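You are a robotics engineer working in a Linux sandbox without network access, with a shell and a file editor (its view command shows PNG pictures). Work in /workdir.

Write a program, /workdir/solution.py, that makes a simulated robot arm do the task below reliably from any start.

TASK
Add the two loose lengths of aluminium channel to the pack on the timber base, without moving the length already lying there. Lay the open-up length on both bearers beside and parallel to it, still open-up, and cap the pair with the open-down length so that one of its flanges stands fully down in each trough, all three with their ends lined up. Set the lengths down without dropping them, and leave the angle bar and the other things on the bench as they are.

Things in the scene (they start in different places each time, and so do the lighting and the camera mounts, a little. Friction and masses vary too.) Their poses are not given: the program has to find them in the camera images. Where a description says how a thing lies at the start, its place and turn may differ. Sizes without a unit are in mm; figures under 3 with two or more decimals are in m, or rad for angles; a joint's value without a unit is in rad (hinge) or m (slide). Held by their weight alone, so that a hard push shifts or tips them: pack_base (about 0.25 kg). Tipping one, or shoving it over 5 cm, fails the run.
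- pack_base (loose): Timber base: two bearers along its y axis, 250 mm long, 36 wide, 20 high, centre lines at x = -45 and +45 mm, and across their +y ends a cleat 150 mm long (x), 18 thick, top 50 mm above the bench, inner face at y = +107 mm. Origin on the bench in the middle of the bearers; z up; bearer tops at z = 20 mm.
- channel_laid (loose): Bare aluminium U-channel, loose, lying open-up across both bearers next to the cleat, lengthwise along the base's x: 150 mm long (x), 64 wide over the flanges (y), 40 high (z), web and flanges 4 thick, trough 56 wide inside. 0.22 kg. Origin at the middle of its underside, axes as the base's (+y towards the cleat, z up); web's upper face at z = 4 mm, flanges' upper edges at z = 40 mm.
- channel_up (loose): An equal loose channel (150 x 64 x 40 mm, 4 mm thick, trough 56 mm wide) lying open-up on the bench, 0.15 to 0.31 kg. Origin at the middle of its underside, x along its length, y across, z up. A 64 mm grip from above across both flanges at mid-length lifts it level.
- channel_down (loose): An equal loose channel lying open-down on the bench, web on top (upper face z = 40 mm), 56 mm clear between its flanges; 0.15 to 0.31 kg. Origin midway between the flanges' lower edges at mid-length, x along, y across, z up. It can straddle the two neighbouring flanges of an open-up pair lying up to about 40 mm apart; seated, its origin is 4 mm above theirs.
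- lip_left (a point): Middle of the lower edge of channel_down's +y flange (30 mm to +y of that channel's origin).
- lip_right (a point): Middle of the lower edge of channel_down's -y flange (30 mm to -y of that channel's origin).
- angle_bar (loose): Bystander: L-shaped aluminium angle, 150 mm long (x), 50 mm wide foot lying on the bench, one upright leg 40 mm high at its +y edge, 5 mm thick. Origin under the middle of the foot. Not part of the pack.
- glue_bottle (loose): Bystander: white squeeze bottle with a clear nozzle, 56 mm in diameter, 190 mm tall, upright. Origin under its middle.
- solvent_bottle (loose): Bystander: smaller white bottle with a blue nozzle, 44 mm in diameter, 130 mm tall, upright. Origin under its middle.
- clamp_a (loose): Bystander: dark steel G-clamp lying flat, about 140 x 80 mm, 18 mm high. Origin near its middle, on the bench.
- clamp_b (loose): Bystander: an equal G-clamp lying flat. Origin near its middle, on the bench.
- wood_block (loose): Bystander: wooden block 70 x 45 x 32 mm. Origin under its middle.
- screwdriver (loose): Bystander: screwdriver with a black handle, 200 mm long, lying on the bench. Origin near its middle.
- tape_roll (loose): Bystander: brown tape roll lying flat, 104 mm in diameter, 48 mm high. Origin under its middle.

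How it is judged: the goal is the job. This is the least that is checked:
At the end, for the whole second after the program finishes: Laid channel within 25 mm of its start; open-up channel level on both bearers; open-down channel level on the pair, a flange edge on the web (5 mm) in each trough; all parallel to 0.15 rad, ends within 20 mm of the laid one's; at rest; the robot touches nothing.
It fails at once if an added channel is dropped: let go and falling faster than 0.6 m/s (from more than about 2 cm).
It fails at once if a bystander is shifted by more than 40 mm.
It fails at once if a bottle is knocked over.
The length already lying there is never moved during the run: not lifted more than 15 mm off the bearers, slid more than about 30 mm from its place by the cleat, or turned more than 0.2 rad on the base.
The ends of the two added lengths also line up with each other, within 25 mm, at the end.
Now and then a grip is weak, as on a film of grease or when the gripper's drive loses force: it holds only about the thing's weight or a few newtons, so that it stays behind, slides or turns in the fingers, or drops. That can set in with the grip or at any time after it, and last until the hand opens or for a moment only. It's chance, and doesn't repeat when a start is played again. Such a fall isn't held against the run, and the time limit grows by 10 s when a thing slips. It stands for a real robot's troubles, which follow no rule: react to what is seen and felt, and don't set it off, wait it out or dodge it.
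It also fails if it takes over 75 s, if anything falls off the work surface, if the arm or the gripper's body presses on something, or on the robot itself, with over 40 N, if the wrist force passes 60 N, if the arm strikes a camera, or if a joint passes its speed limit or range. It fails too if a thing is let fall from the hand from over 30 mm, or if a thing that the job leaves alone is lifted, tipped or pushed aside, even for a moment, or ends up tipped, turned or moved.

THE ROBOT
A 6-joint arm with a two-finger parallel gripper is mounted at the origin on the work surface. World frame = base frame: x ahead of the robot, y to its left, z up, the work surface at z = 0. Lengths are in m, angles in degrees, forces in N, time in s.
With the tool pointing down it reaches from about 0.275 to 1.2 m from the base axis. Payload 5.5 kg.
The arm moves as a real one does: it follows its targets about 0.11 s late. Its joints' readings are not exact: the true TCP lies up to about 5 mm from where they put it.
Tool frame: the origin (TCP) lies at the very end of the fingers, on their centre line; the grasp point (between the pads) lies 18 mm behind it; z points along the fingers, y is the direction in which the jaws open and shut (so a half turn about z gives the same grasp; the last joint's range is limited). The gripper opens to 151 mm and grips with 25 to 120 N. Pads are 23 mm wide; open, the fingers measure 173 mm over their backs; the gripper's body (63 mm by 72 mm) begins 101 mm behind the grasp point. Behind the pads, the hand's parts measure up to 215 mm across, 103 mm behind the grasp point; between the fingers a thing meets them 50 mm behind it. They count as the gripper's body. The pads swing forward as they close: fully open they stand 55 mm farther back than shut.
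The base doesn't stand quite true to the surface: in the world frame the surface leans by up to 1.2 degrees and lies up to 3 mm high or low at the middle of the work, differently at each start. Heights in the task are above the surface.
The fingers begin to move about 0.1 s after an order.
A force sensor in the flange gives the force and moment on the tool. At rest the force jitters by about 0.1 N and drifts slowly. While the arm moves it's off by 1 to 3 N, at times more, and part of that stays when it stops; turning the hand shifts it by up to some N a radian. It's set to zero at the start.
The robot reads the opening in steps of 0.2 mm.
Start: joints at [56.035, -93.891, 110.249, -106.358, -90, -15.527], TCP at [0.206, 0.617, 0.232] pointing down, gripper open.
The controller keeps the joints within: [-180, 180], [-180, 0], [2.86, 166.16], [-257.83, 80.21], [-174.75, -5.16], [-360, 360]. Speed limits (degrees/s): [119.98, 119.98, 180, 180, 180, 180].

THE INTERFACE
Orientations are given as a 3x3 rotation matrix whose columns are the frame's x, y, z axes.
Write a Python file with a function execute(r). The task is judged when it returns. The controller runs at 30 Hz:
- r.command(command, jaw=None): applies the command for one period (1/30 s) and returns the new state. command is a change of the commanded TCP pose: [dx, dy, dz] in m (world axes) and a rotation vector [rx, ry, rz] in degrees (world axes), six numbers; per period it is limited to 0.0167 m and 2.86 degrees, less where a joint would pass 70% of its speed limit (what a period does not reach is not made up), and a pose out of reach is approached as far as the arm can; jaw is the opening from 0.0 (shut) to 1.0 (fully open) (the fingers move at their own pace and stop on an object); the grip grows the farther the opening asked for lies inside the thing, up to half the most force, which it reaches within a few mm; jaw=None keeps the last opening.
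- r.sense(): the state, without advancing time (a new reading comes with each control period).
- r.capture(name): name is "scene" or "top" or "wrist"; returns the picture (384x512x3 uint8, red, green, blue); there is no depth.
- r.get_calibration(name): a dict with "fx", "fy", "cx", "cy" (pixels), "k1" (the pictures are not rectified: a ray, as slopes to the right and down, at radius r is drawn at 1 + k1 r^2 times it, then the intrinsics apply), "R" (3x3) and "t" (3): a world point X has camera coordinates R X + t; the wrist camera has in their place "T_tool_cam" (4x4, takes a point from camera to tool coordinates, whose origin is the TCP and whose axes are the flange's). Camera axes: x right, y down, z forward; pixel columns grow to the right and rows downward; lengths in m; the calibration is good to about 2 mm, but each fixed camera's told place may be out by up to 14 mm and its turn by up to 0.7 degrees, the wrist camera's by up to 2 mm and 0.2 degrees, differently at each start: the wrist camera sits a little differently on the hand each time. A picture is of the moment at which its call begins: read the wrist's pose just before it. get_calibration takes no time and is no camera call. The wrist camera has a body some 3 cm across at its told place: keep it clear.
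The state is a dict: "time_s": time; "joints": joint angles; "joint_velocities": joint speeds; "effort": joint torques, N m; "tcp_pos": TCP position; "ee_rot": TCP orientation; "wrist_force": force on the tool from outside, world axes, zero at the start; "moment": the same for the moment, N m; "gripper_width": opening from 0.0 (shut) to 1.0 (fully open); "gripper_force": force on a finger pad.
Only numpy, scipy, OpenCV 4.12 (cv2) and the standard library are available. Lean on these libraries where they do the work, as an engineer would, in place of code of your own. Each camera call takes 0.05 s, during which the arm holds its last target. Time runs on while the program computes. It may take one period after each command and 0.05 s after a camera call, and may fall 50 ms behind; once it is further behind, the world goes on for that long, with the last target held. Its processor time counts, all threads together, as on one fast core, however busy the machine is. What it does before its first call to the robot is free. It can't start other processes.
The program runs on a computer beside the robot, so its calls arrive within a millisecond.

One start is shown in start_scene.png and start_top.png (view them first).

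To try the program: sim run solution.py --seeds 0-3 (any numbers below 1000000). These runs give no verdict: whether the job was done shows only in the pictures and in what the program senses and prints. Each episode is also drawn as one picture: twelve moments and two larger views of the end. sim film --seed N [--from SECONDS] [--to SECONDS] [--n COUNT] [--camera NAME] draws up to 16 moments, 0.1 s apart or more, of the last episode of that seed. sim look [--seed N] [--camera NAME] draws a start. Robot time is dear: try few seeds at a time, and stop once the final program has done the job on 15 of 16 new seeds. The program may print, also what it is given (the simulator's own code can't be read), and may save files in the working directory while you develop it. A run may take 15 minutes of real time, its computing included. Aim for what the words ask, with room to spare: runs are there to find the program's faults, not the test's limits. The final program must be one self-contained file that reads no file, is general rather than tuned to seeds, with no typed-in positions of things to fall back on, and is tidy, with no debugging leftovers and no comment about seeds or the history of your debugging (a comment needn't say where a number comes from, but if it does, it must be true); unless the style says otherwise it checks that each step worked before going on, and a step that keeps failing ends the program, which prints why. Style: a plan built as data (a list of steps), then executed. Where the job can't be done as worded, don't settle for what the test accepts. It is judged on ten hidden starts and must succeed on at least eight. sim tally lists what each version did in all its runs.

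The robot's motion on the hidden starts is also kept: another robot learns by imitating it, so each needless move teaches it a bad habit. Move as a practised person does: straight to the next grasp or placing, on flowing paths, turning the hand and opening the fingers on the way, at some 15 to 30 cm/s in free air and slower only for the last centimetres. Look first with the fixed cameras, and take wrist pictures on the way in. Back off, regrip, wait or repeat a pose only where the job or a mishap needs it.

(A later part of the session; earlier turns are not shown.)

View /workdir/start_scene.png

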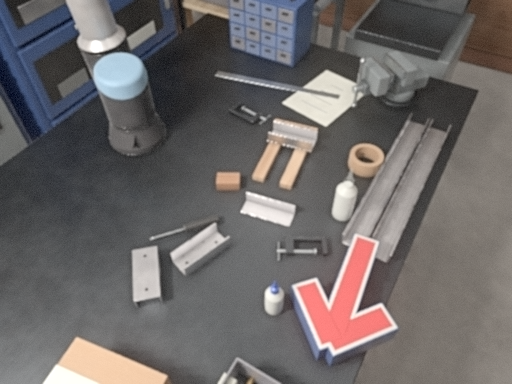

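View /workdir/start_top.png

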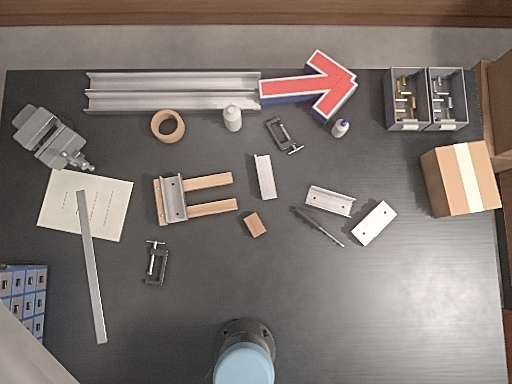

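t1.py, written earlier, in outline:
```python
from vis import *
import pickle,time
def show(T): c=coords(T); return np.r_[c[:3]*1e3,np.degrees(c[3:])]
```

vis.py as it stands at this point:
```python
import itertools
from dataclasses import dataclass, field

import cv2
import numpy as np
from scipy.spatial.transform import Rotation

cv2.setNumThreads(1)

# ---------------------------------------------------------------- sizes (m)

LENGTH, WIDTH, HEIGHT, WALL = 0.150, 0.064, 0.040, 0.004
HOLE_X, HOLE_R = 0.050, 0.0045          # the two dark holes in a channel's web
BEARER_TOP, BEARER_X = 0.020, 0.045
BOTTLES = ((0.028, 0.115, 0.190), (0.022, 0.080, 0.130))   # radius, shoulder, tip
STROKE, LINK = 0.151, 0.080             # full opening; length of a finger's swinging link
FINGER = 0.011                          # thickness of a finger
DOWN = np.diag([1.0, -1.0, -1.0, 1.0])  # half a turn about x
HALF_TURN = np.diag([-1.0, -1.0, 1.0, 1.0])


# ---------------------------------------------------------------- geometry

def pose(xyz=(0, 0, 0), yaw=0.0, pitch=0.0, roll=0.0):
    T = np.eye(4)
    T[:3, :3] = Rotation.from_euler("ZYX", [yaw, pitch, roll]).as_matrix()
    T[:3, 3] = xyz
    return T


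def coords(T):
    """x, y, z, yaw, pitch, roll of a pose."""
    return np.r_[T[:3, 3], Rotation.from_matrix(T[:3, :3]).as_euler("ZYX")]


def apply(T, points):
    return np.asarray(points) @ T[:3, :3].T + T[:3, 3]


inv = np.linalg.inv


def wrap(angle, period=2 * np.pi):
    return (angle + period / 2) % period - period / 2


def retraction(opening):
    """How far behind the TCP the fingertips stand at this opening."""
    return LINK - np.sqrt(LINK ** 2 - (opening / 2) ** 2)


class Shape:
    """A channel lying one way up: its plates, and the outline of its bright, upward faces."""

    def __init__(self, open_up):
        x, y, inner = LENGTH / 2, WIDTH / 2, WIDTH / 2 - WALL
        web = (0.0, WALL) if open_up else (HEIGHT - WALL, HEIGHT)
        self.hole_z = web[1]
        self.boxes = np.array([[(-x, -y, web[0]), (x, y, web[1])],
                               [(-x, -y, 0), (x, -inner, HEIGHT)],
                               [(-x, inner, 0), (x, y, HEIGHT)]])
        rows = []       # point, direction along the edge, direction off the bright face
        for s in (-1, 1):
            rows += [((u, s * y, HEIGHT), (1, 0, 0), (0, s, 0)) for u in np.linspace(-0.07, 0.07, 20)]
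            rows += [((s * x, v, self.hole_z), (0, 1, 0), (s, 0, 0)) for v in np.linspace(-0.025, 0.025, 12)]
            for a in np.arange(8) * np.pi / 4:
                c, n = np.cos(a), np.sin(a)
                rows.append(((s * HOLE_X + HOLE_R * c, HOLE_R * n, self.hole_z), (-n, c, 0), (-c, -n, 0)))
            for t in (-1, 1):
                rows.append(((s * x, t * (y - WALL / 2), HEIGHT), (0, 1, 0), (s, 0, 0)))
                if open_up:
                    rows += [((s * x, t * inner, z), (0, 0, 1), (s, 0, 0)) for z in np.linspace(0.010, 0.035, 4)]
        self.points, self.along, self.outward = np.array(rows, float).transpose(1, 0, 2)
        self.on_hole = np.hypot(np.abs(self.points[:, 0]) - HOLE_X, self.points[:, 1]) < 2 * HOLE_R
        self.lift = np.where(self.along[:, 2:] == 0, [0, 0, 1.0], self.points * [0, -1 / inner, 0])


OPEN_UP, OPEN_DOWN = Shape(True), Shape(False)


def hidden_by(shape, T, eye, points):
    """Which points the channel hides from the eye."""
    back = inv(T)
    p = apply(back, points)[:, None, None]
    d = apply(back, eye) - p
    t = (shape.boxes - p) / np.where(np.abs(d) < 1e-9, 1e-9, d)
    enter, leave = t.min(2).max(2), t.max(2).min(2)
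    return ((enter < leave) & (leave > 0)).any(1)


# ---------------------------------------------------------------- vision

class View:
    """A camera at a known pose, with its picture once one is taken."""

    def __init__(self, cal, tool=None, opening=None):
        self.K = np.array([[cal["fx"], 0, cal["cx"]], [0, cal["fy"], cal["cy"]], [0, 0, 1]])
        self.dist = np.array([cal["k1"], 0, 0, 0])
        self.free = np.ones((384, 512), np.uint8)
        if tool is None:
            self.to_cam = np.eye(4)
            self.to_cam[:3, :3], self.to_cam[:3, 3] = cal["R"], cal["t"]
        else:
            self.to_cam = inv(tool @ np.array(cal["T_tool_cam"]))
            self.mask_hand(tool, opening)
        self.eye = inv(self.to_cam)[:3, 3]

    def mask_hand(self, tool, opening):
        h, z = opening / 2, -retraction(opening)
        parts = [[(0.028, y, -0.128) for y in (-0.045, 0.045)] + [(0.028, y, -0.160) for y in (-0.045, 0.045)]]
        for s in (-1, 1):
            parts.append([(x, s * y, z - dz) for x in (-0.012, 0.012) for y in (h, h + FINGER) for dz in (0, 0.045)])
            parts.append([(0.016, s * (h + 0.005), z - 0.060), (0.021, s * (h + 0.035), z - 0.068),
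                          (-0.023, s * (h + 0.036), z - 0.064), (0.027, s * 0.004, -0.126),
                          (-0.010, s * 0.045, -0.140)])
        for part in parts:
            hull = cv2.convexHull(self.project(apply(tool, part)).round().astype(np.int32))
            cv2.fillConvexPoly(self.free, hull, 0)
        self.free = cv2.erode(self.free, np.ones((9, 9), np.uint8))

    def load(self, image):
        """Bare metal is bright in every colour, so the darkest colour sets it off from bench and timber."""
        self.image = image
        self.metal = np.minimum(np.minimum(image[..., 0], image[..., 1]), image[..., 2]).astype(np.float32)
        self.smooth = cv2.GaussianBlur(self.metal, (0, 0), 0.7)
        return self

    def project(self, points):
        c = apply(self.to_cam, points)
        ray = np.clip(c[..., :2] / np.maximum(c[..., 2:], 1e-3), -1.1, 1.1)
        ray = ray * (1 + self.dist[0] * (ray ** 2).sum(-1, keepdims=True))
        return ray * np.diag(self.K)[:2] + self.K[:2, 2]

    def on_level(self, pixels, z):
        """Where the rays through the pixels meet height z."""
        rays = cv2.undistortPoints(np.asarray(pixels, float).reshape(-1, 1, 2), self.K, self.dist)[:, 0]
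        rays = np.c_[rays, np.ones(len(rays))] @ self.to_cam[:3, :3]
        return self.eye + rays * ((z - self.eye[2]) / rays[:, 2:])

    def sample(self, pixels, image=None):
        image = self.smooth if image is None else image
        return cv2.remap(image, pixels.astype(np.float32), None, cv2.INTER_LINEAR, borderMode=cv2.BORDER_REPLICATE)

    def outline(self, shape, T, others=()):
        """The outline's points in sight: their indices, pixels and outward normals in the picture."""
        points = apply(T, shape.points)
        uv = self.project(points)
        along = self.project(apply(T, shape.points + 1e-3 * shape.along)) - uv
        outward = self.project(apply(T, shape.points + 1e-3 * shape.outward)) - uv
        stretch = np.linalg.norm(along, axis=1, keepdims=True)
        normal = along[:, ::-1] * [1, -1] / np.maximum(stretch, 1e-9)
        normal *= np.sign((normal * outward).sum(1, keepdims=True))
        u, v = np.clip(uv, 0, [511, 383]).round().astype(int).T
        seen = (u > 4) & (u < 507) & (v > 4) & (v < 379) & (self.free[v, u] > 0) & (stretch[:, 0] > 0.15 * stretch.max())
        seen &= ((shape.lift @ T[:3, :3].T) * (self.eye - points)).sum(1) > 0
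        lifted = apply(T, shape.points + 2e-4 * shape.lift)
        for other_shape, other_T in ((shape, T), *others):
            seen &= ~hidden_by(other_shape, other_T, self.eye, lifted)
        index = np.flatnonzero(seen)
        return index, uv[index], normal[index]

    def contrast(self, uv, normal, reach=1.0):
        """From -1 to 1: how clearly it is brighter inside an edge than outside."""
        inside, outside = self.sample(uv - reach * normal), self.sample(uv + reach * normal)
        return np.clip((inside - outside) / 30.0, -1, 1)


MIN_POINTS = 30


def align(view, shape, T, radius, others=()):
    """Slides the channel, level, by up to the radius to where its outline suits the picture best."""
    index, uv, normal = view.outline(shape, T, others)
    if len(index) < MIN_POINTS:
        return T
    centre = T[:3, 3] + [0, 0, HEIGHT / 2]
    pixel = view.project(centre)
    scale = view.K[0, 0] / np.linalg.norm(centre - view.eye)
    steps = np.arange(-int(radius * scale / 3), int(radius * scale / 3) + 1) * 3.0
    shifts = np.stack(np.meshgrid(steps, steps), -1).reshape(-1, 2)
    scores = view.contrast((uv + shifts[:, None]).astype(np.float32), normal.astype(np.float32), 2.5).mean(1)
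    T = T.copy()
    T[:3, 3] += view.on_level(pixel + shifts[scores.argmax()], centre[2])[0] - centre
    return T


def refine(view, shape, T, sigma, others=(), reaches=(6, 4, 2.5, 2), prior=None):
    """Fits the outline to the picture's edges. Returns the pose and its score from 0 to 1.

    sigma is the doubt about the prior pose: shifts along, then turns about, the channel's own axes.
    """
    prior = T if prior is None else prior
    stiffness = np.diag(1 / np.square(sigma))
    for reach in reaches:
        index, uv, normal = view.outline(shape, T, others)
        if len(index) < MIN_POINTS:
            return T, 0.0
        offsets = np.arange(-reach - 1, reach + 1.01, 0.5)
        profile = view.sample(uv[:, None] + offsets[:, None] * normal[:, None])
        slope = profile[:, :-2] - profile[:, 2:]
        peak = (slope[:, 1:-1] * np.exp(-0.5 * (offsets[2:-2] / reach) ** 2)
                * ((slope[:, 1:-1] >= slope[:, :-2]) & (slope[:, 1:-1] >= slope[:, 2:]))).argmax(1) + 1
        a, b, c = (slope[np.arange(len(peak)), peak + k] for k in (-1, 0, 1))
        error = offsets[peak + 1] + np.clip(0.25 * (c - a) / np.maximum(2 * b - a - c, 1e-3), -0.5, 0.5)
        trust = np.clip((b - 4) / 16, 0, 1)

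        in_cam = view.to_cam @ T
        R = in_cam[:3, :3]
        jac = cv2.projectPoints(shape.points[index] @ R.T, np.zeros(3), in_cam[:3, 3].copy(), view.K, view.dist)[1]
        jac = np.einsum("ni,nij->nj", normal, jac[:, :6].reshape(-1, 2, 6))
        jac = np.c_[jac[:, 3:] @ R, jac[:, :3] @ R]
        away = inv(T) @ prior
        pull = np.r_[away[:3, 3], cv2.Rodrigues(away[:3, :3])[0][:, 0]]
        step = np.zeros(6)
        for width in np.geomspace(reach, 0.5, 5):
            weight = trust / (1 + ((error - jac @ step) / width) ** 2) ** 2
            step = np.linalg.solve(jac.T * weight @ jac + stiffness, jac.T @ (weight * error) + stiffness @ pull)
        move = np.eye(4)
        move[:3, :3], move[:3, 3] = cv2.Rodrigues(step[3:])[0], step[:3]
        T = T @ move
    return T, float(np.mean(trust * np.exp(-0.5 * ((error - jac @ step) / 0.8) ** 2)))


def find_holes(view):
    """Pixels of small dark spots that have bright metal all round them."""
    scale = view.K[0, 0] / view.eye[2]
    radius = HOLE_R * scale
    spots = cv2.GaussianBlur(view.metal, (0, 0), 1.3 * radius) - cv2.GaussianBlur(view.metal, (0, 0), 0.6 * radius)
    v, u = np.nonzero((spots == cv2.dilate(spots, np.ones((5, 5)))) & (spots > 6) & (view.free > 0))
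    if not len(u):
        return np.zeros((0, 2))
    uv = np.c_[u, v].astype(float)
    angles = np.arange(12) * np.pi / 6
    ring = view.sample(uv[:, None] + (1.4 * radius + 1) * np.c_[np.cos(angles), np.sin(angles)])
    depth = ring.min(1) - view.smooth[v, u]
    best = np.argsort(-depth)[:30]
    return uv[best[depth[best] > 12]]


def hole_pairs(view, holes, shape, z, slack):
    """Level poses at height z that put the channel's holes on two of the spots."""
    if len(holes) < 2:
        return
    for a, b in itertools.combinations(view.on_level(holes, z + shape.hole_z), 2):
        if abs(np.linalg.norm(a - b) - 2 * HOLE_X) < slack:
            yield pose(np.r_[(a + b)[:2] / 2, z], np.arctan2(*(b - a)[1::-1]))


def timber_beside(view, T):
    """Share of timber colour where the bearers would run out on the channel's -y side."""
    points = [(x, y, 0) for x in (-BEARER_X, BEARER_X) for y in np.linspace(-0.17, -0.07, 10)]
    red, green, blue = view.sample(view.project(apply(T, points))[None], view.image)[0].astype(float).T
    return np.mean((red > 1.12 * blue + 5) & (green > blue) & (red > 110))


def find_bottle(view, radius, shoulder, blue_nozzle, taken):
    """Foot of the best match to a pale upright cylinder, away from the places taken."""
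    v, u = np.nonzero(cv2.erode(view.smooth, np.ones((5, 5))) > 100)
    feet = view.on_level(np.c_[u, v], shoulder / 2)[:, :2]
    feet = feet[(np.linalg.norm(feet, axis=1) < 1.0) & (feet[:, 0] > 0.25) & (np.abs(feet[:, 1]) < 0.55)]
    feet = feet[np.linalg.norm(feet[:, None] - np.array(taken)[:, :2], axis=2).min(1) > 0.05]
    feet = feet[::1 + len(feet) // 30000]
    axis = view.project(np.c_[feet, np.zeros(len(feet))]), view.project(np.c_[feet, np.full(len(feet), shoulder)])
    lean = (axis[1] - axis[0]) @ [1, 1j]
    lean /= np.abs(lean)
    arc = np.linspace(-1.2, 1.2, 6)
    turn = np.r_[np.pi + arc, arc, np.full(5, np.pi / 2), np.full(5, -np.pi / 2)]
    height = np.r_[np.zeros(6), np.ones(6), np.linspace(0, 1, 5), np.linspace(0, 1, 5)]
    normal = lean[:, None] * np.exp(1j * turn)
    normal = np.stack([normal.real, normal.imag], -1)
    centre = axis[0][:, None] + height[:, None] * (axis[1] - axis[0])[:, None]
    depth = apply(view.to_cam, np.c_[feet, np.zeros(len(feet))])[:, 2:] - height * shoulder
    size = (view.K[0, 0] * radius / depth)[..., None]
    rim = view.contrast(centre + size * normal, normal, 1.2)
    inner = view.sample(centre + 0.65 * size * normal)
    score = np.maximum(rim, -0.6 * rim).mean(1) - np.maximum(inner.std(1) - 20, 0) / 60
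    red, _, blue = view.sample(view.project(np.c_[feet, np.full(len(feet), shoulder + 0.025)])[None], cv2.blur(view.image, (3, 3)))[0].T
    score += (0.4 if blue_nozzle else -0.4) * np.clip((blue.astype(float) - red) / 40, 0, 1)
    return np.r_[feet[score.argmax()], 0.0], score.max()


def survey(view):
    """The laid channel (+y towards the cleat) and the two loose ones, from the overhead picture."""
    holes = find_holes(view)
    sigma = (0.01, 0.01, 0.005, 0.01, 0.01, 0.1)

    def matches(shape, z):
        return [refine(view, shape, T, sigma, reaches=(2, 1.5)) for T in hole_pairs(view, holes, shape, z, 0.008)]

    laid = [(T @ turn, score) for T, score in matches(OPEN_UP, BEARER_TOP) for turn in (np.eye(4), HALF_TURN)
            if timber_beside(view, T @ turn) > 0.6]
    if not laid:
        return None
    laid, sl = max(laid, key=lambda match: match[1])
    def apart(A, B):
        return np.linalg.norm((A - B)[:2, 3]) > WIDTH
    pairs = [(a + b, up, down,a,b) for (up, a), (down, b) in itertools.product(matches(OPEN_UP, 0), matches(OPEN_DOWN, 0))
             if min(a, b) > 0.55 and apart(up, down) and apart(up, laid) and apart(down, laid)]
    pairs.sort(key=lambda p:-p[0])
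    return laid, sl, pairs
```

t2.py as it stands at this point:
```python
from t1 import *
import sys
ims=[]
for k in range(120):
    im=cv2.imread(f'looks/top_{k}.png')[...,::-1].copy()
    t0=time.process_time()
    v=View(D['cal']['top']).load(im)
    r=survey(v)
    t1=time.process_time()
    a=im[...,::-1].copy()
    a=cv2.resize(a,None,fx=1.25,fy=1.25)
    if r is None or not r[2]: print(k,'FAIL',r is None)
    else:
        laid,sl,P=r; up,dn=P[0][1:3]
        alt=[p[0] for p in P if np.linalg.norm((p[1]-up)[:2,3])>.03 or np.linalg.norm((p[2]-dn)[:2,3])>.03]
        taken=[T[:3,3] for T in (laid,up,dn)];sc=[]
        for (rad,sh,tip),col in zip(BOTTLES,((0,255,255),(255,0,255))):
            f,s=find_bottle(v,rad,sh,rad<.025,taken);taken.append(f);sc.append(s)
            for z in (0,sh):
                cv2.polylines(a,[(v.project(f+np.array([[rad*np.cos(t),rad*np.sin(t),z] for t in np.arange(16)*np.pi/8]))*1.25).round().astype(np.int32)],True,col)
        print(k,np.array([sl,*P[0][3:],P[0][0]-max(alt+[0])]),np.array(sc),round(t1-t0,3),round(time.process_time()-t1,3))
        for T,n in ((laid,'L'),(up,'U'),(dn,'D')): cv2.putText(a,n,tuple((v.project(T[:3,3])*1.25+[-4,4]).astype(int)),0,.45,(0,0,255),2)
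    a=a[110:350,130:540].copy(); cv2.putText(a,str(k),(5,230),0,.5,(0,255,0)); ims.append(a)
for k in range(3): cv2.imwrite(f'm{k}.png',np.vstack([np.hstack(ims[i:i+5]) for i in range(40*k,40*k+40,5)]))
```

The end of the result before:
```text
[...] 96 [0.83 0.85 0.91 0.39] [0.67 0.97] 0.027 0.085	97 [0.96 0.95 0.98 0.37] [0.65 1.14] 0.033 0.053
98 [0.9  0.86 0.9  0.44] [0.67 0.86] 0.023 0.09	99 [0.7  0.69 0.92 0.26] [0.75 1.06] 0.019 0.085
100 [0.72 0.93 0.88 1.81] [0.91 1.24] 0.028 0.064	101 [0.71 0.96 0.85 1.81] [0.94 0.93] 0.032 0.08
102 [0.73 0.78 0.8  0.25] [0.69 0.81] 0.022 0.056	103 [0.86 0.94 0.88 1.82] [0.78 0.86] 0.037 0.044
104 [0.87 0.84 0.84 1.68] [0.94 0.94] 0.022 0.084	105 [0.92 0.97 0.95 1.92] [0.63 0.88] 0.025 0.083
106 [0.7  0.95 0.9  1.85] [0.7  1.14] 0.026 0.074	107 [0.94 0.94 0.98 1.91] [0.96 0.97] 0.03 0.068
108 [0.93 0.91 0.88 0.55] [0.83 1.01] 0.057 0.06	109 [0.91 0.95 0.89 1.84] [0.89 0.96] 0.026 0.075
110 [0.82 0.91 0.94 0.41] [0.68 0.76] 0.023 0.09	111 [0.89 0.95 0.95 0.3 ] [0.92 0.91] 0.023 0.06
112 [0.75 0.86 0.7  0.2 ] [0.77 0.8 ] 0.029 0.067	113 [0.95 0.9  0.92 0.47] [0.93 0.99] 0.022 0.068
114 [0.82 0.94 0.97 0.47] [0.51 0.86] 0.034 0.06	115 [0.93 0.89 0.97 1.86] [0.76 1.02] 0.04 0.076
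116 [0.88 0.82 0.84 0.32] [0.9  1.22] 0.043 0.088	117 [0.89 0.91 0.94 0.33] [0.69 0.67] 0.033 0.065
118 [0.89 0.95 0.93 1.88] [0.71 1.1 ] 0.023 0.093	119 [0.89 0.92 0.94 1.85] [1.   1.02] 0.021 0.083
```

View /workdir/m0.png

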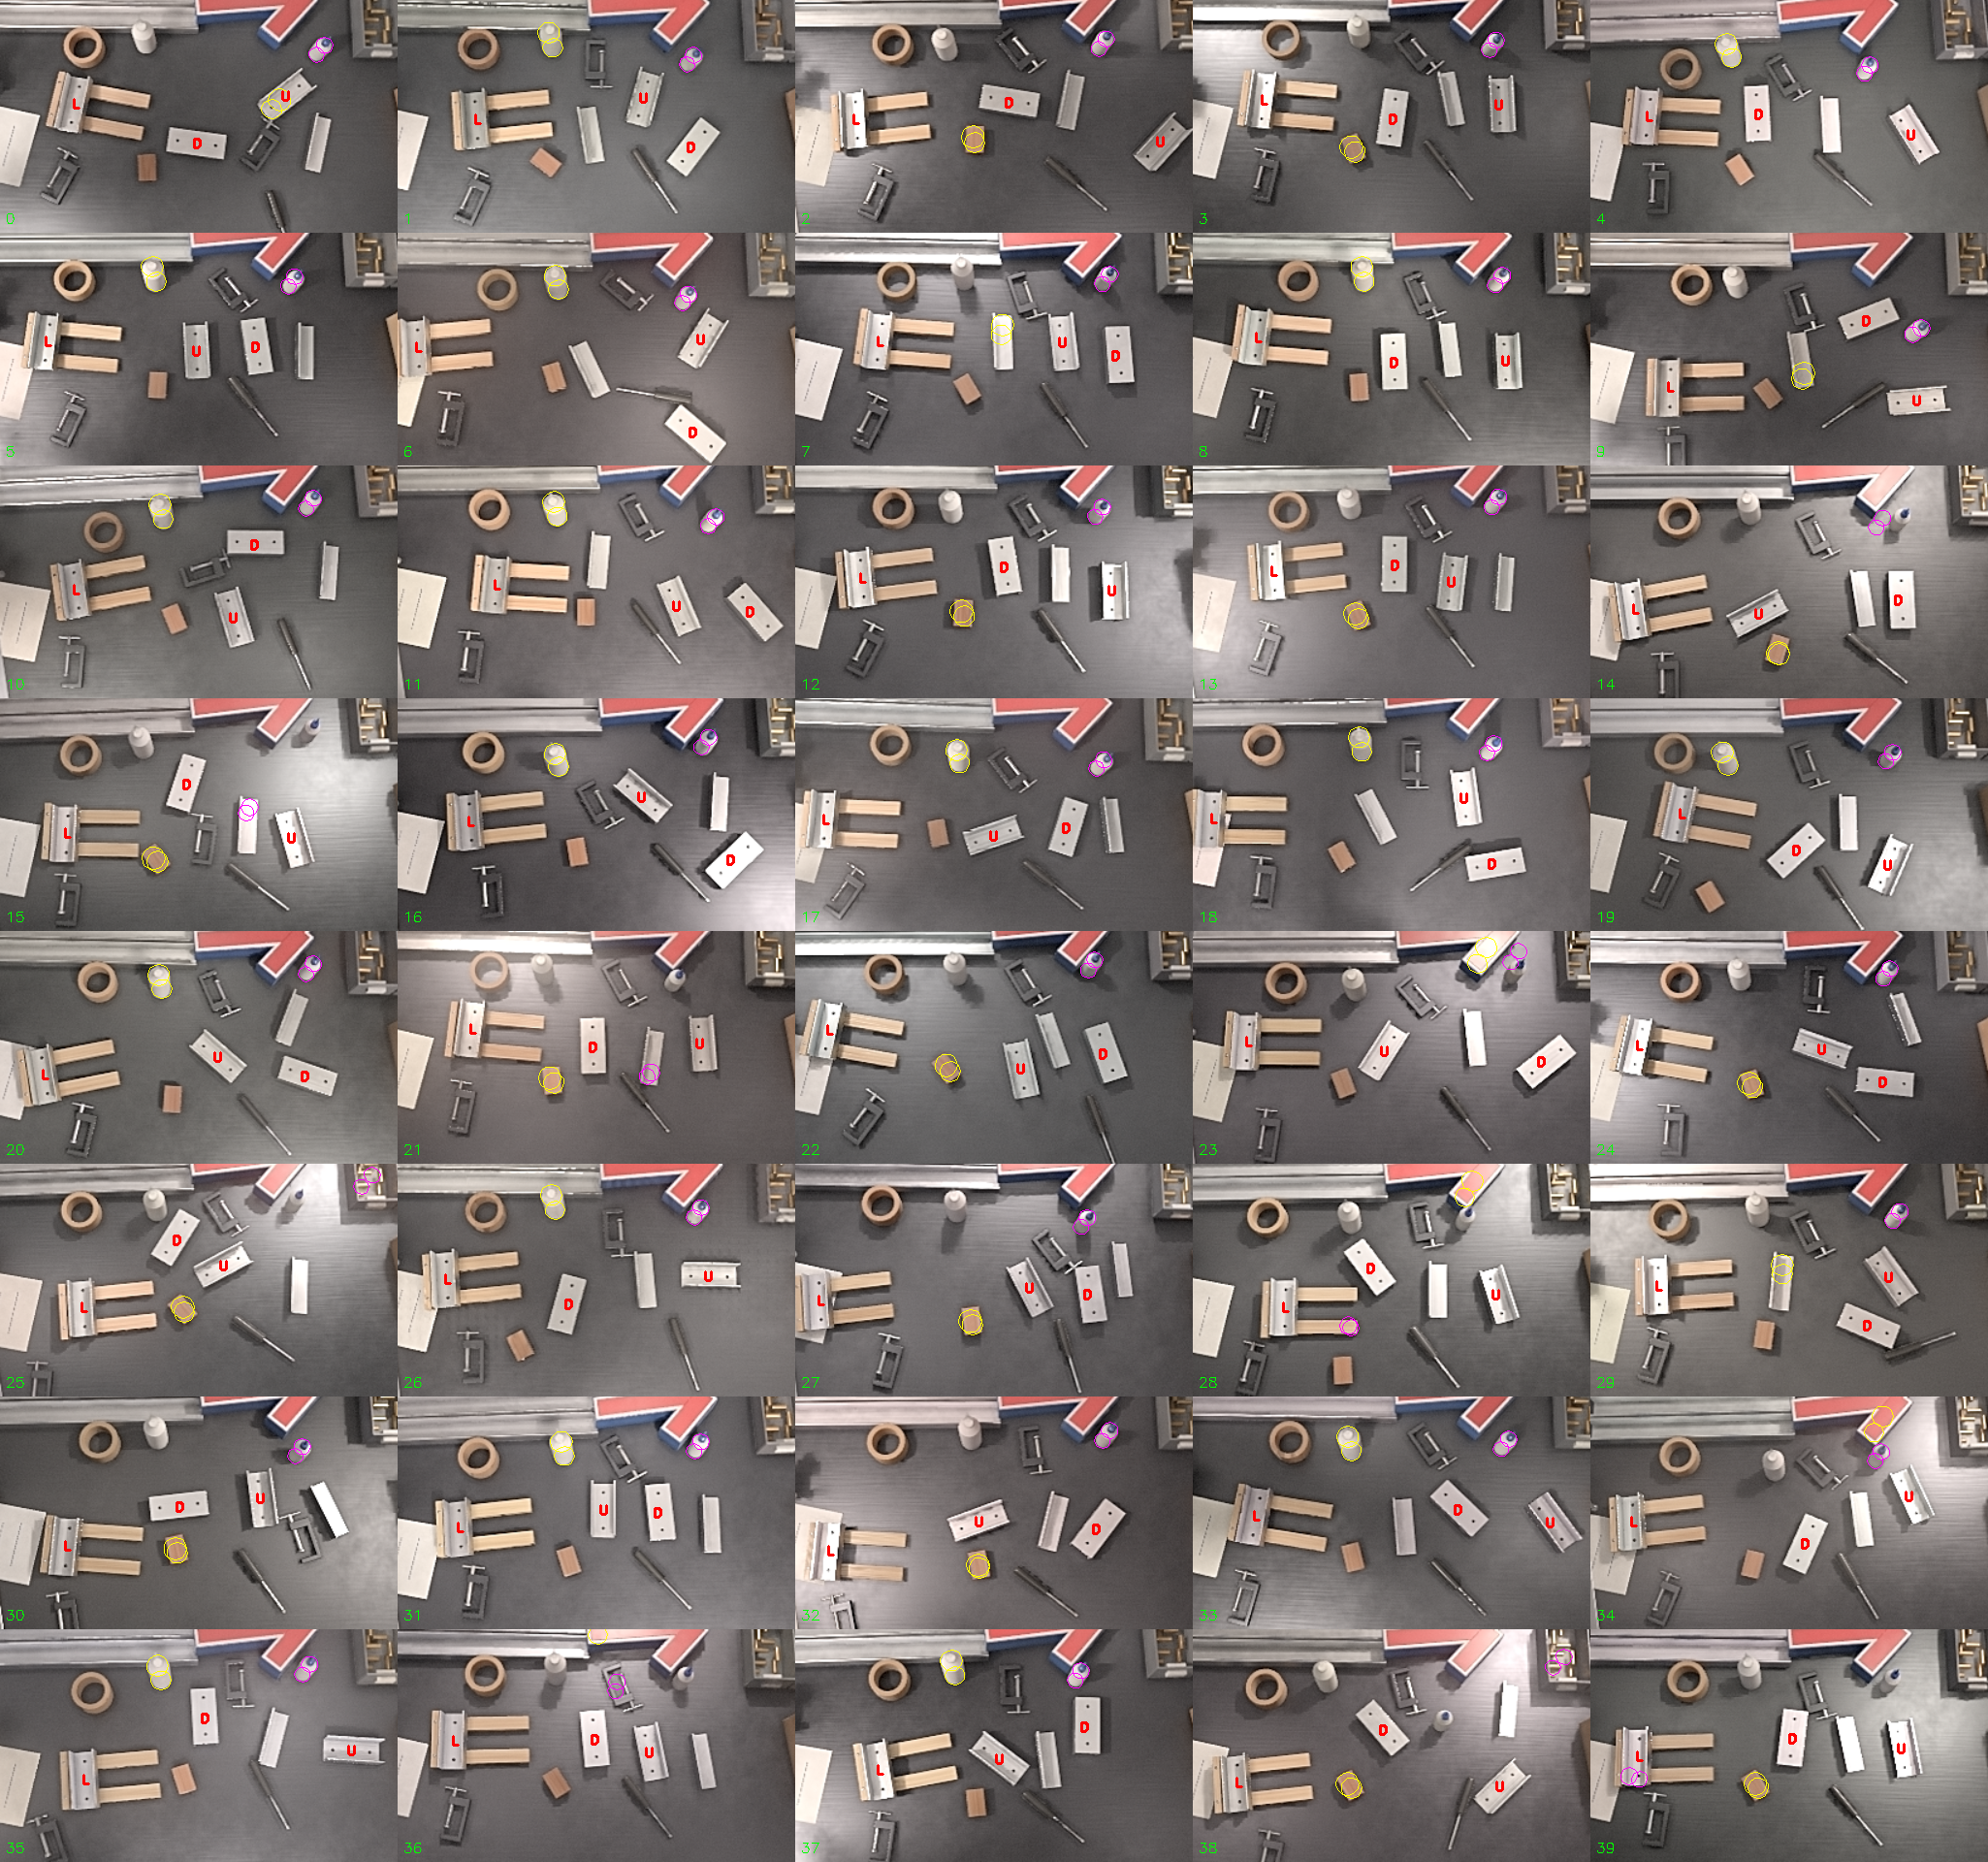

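```bash
cd /workdir; cat > t3.py <<'E'
from t1 import *
top=View(D['cal']['top']).load(D['top'])
s,im=D['shots'][9];tool=np.eye(4);tool[:3,:3]=s['ee_rot'];tool[:3,3]=s['tcp_pos']
w=View(D['cal']['wrist'],tool,.094).load(im)
def hz(v,base,pts):
    f=v.on_level([base],0)[0];print(f)
    for p in pts:
        zs=np.linspace(0,.2,201);print(p,zs[np.linalg.norm(v.project(f+zs[:,None]*[0,0,1])-p,axis=1).argmin()])
hz(top,(224.2,123.6),[(220.5,111.3),(220,108.7)])
hz(top,(364.2,131.3),[(370,124),(371.3,122.3),(375.5,117.8)])
ims=[]
for k in (2,3,7,12,14,15,21,23,25,28,34,36,38,39,41,42):
    a=cv2.imread(f'looks/top_{k}.png'); ims.append(cv2.resize(a[95:175,195:395],None,fx=2.5,fy=2.5,interpolation=cv2.INTER_CUBIC))
cv2.imwrite('m.png',np.vstack([np.hstack(ims[i:i+4]) for i in range(0,16,4)]))
E
python3 t3.py
```

View /workdir/m.png

```text
[0.76 0.08 0.  ]
(220.5, 111.3) 0.111
(220, 108.7) 0.132
[ 0.73 -0.4   0.  ]
(370, 124) 0.07200000000000001
(371.3, 122.3) 0.08700000000000001
(375.5, 117.8) 0.129
```

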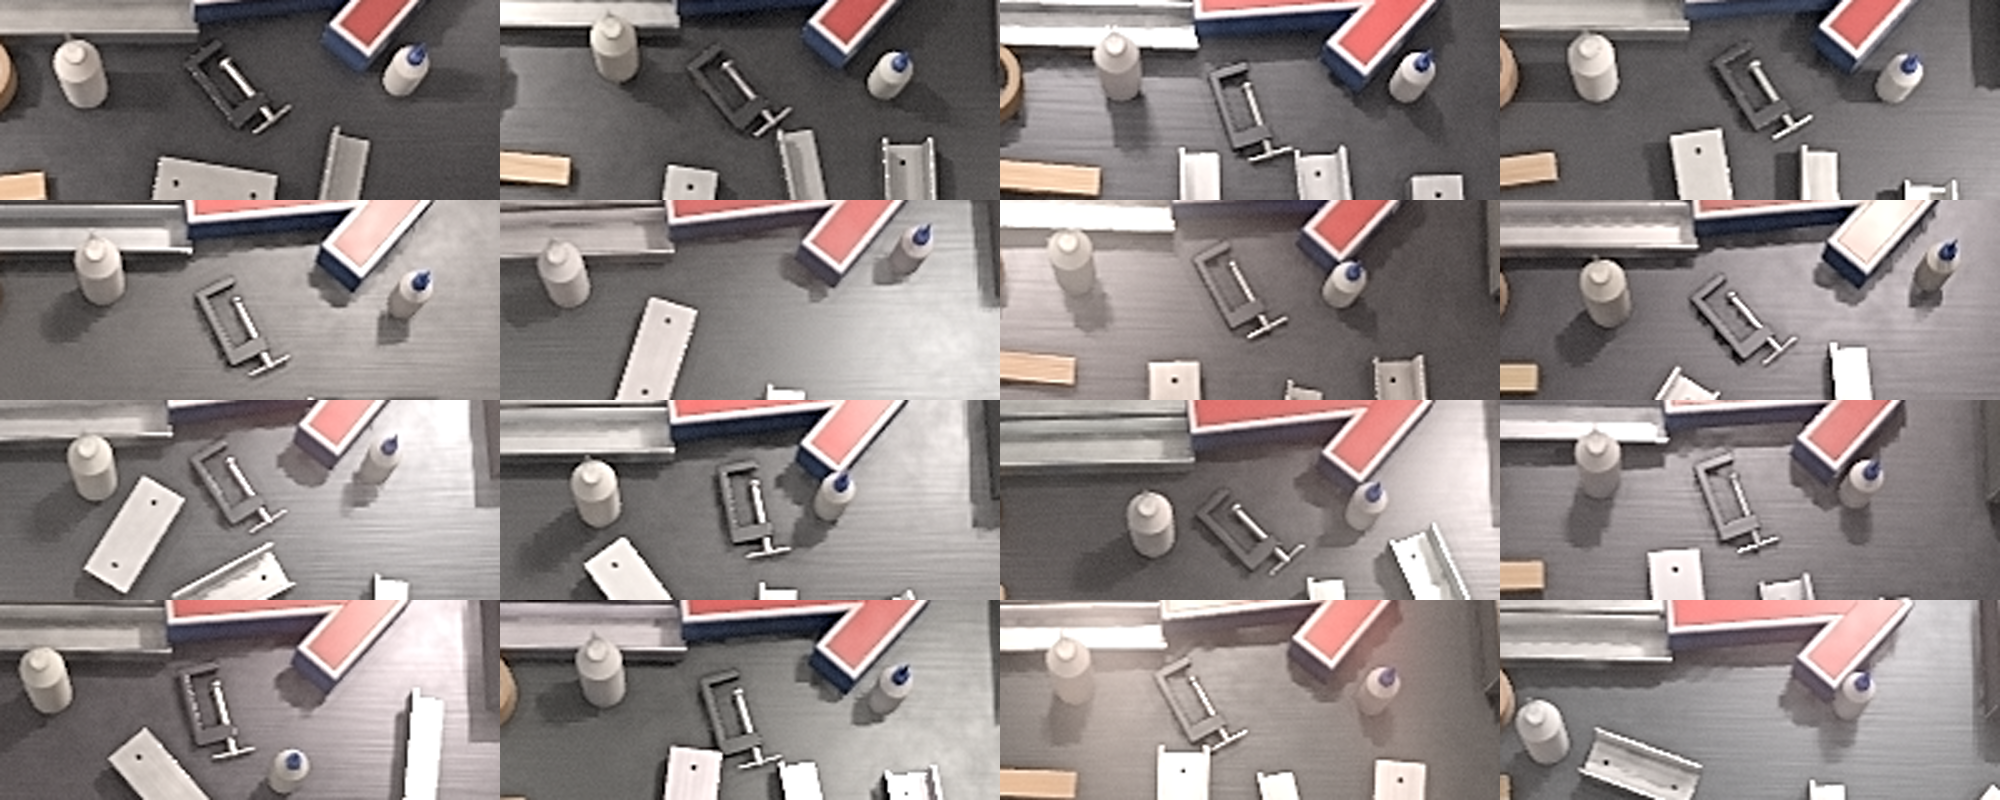

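```bash
cd /workdir; python3 - <<'E'
s=open('vis.py').read()
a=s.index('def find_bottle');b=s.index('def survey')
s=s[:a]+'''def find_bottle(view, radius, shoulder, blue_cap):
    """Foot of the best match to a white upright bottle, by the direction of its edges and its colours."""
    gradient = cv2.Sobel(view.metal, cv2.CV_32F, 1, 0) + 1j * cv2.Sobel(view.metal, cv2.CV_32F, 0, 1)
    doubled = gradient ** 2 / (np.abs(gradient) ** 2 + 60.0 ** 2)      # the same for either sign of contrast
    doubled = np.dstack([doubled.real, doubled.imag]).astype(np.float32)
    colour = cv2.blur(view.image, (3, 3)).astype(np.float32)
    blueness = colour[..., 2] - colour[..., 0]

    v, u = np.nonzero((cv2.erode(view.smooth, np.ones((3, 3))) > 95) & (np.abs(blueness) < 45))
    feet = view.on_level(np.c_[u, v], shoulder / 2) * [1, 1, 0]
    feet = feet[(np.linalg.norm(feet, axis=1) < 0.95) & (feet[:, 0] > 0.25) & (np.abs(feet[:, 1]) < 0.6)]
    feet = feet[::1 + len(feet) // 30000]
    low, high = view.project(feet), view.project(feet + [0, 0, shoulder])
    lean = np.angle((high - low) @ [1, 1j])[:, None]

    arc, ring, side = np.linspace(-1.3, 1.3, 8), np.arange(8) * np.pi / 4, np.linspace(0.1, 1, 5)
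    turn = np.r_[np.pi + arc, arc, np.full(5, np.pi / 2), np.full(5, -np.pi / 2), ring]
    height = np.r_[np.zeros(8), np.ones(8), side, side, np.full(8, 1.2)]
    size = np.r_[np.ones(26), np.full(8, 0.42)] * radius
    size = view.K[0, 0] * size / (apply(view.to_cam, feet)[:, 2:] - height * shoulder)
    cos, sin = np.cos((lean + turn).astype(np.float32)), np.sin((lean + turn).astype(np.float32))
    edge = view.sample(low[:, None] + height[:, None] * (high - low)[:, None] + size[..., None] * np.dstack([cos, sin]), doubled)
    score = (edge[..., 0] * (cos * cos - sin * sin) + edge[..., 1] * 2 * sin * cos).mean(1)
    cap = view.sample((low + 1.25 * (high - low))[None], blueness)[0]
    score += (0.4 if blue_cap else -0.4) * np.clip(cap / 30, 0, 1)
    return feet[score.argmax()], score.max()


'''+s[b:]
s=s.replace("(0.028, 0.115, 0.190), (0.022, 0.080, 0.130)","(0.028, 0.108, 0.190), (0.022, 0.072, 0.130)")
open('vis.py','w').write(s)
E
sed -i 's/rad<.025,taken)/rad<.025)/' t2.py; OMP_NUM_THREADS=1 python3 t2.py | sed 's/\[[^]]*\]//' | paste - - - -
```

View /workdir/m0.png

```text
0  [0.62 1.09] 0.023 0.102	1  [0.58 1.15] 0.029 0.089	2  [0.72 1.09] 0.053 0.122	3  [0.49 1.08] 0.036 0.092
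4  [0.53 1.15] 0.025 0.086	5  [0.7  1.14] 0.042 0.097	6  [0.74 1.16] 0.032 0.125	7  [0.5  1.21] 0.029 0.117
8  [0.67 1.13] 0.024 0.106	9  [0.7  1.17] 0.027 0.086	10  [0.55 1.11] 0.02 0.084	11  [0.73 1.03] 0.028 0.095
12  [0.71 1.11] 0.029 0.079	13  [0.59 1.05] 0.038 0.08	14  [0.56 0.92] 0.026 0.075	15  [0.58 0.83] 0.023 0.09
16  [0.68 1.13] 0.041 0.096	17  [0.72 1.1 ] 0.019 0.106	18  [0.67 1.04] 0.023 0.089	19  [0.67 1.14] 0.027 0.106
20  [0.73 1.09] 0.034 0.084	21  [0.48 0.9 ] 0.029 0.074	22  [0.44 1.08] 0.033 0.07	23  [0.49 0.89] 0.039 0.089
24  [0.58 1.05] 0.038 0.107	25  [0.61 0.55] 0.029 0.081	26  [0.56 1.04] 0.022 0.09	27  [0.52 0.96] 0.031 0.083
28  [0.65 0.87] 0.023 0.078	29  [0.57 0.99] 0.032 0.084	30  [0.61 1.1 ] 0.03 0.083	31  [0.58 1.1 ] 0.027 0.104
32  [0.63 1.05] 0.033 0.074	33  [0.68 1.15] 0.04 0.073	34  [0.72 0.9 ] 0.026 0.082	35  [0.62 1.04] 0.02 0.108
36  [0.36 0.82] 0.046 0.078	37  [0.66 1.14] 0.046 0.101	38  [0.65 0.86] 0.03 0.123	39  [0.58 0.86] 0.046 0.085
40  [0.78 1.09] 0.023 0.108	41  [0.4  0.45] 0.046 0.078	42  [0.59 0.72] 0.024 0.098	43  [0.72 1.17] 0.032 0.102
44  [0.68 1.08] 0.04 0.083	45  [0.54 1.08] 0.024 0.071	46  [0.7  1.14] 0.038 0.101	47  [0.52 1.05] 0.046 0.092
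48  [0.68 1.13] 0.041 0.095	49  [0.55 1.09] 0.019 0.114	50  [0.69 1.  ] 0.06 0.082	51  [0.72 1.14] 0.028 0.124
52  [0.7  1.15] 0.031 0.158	53  [0.6  0.92] 0.042 0.097	54  [0.68 1.14] 0.03 0.113	55  [0.7  0.99] 0.025 0.076
56  [0.72 1.1 ] 0.033 0.093	57  [0.72 1.16] 0.033 0.109	58  [0.7  1.07] 0.045 0.084	59  [0.41 1.01] 0.032 0.092
60  [0.66 1.11] 0.037 0.089	61  [0.5  1.09] 0.04 0.107	62  [0.74 1.04] 0.022 0.109	63  [0.39 1.  ] 0.045 0.078
64  [0.61 1.16] 0.022 0.122	65  [0.65 1.  ] 0.026 0.089	66  [0.67 1.12] 0.029 0.101	67  [0.69 1.19] 0.03 0.122
68  [0.7  1.15] 0.027 0.092	69  [0.57 0.93] 0.024 0.082	70  [0.61 1.04] 0.027 0.091	71  [0.6  1.04] 0.041 0.088
72  [0.48 1.04] 0.043 0.085	73  [0.64 0.86] 0.027 0.085	74  [0.38 1.09] 0.041 0.069	75  [0.51 0.85] 0.035 0.085
76  [0.77 1.14] 0.031 0.117	77  [0.7  1.09] 0.033 0.092	78  [0.67 1.14] 0.045 0.08	79  [0.65 0.84] 0.024 0.081
80  [0.64 0.87] 0.024 0.082	81  [0.75 1.04] 0.025 0.099	82  [0.64 0.81] 0.044 0.101	83  [0.68 1.13] 0.042 0.127
84  [0.67 0.88] 0.06 0.086	85  [0.44 0.65] 0.041 0.086	86  [0.67 1.05] 0.039 0.11	87  [0.73 1.1 ] 0.031 0.084
88  [0.46 1.  ] 0.028 0.106	89  [0.73 1.04] 0.04 0.111	90  [0.7  1.17] 0.035 0.095	91  [0.66 1.13] 0.041 0.101
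92  [0.42 1.02] 0.046 0.079	93  [0.47 1.13] 0.031 0.109	94  [0.74 1.14] 0.053 0.094	95  [0.7 1.1] 0.028 0.115
96  [0.64 1.05] 0.035 0.082	97  [0.64 1.1 ] 0.043 0.088	98  [0.64 0.84] 0.03 0.09	99  [0.72 1.13] 0.025 0.089
100  [0.69 1.17] 0.037 0.123	101  [0.7  1.12] 0.042 0.084	102  [0.66 0.84] 0.028 0.079	103  [0.53 1.08] 0.047 0.082
104  [0.77 1.06] 0.029 0.084	105  [0.47 0.97] 0.032 0.079	106  [0.77 1.19] 0.034 0.093	107  [0.67 1.11] 0.039 0.114
108  [0.49 1.09] 0.071 0.087	109  [0.69 1.13] 0.034 0.097	110  [0.74 0.91] 0.03 0.082	111  [0.73 1.08] 0.03 0.101
112  [0.54 1.06] 0.037 0.087	113  [0.7  1.15] 0.026 0.086	114  [0.66 1.11] 0.036 0.09	115  [0.45 1.12] 0.045 0.101
116  [0.73 1.13] 0.046 0.083	117  [0.62 0.79] 0.038 0.084	118  [0.62 1.12] 0.024 0.078	119  [0.75 1.12] 0.023 0.099
```

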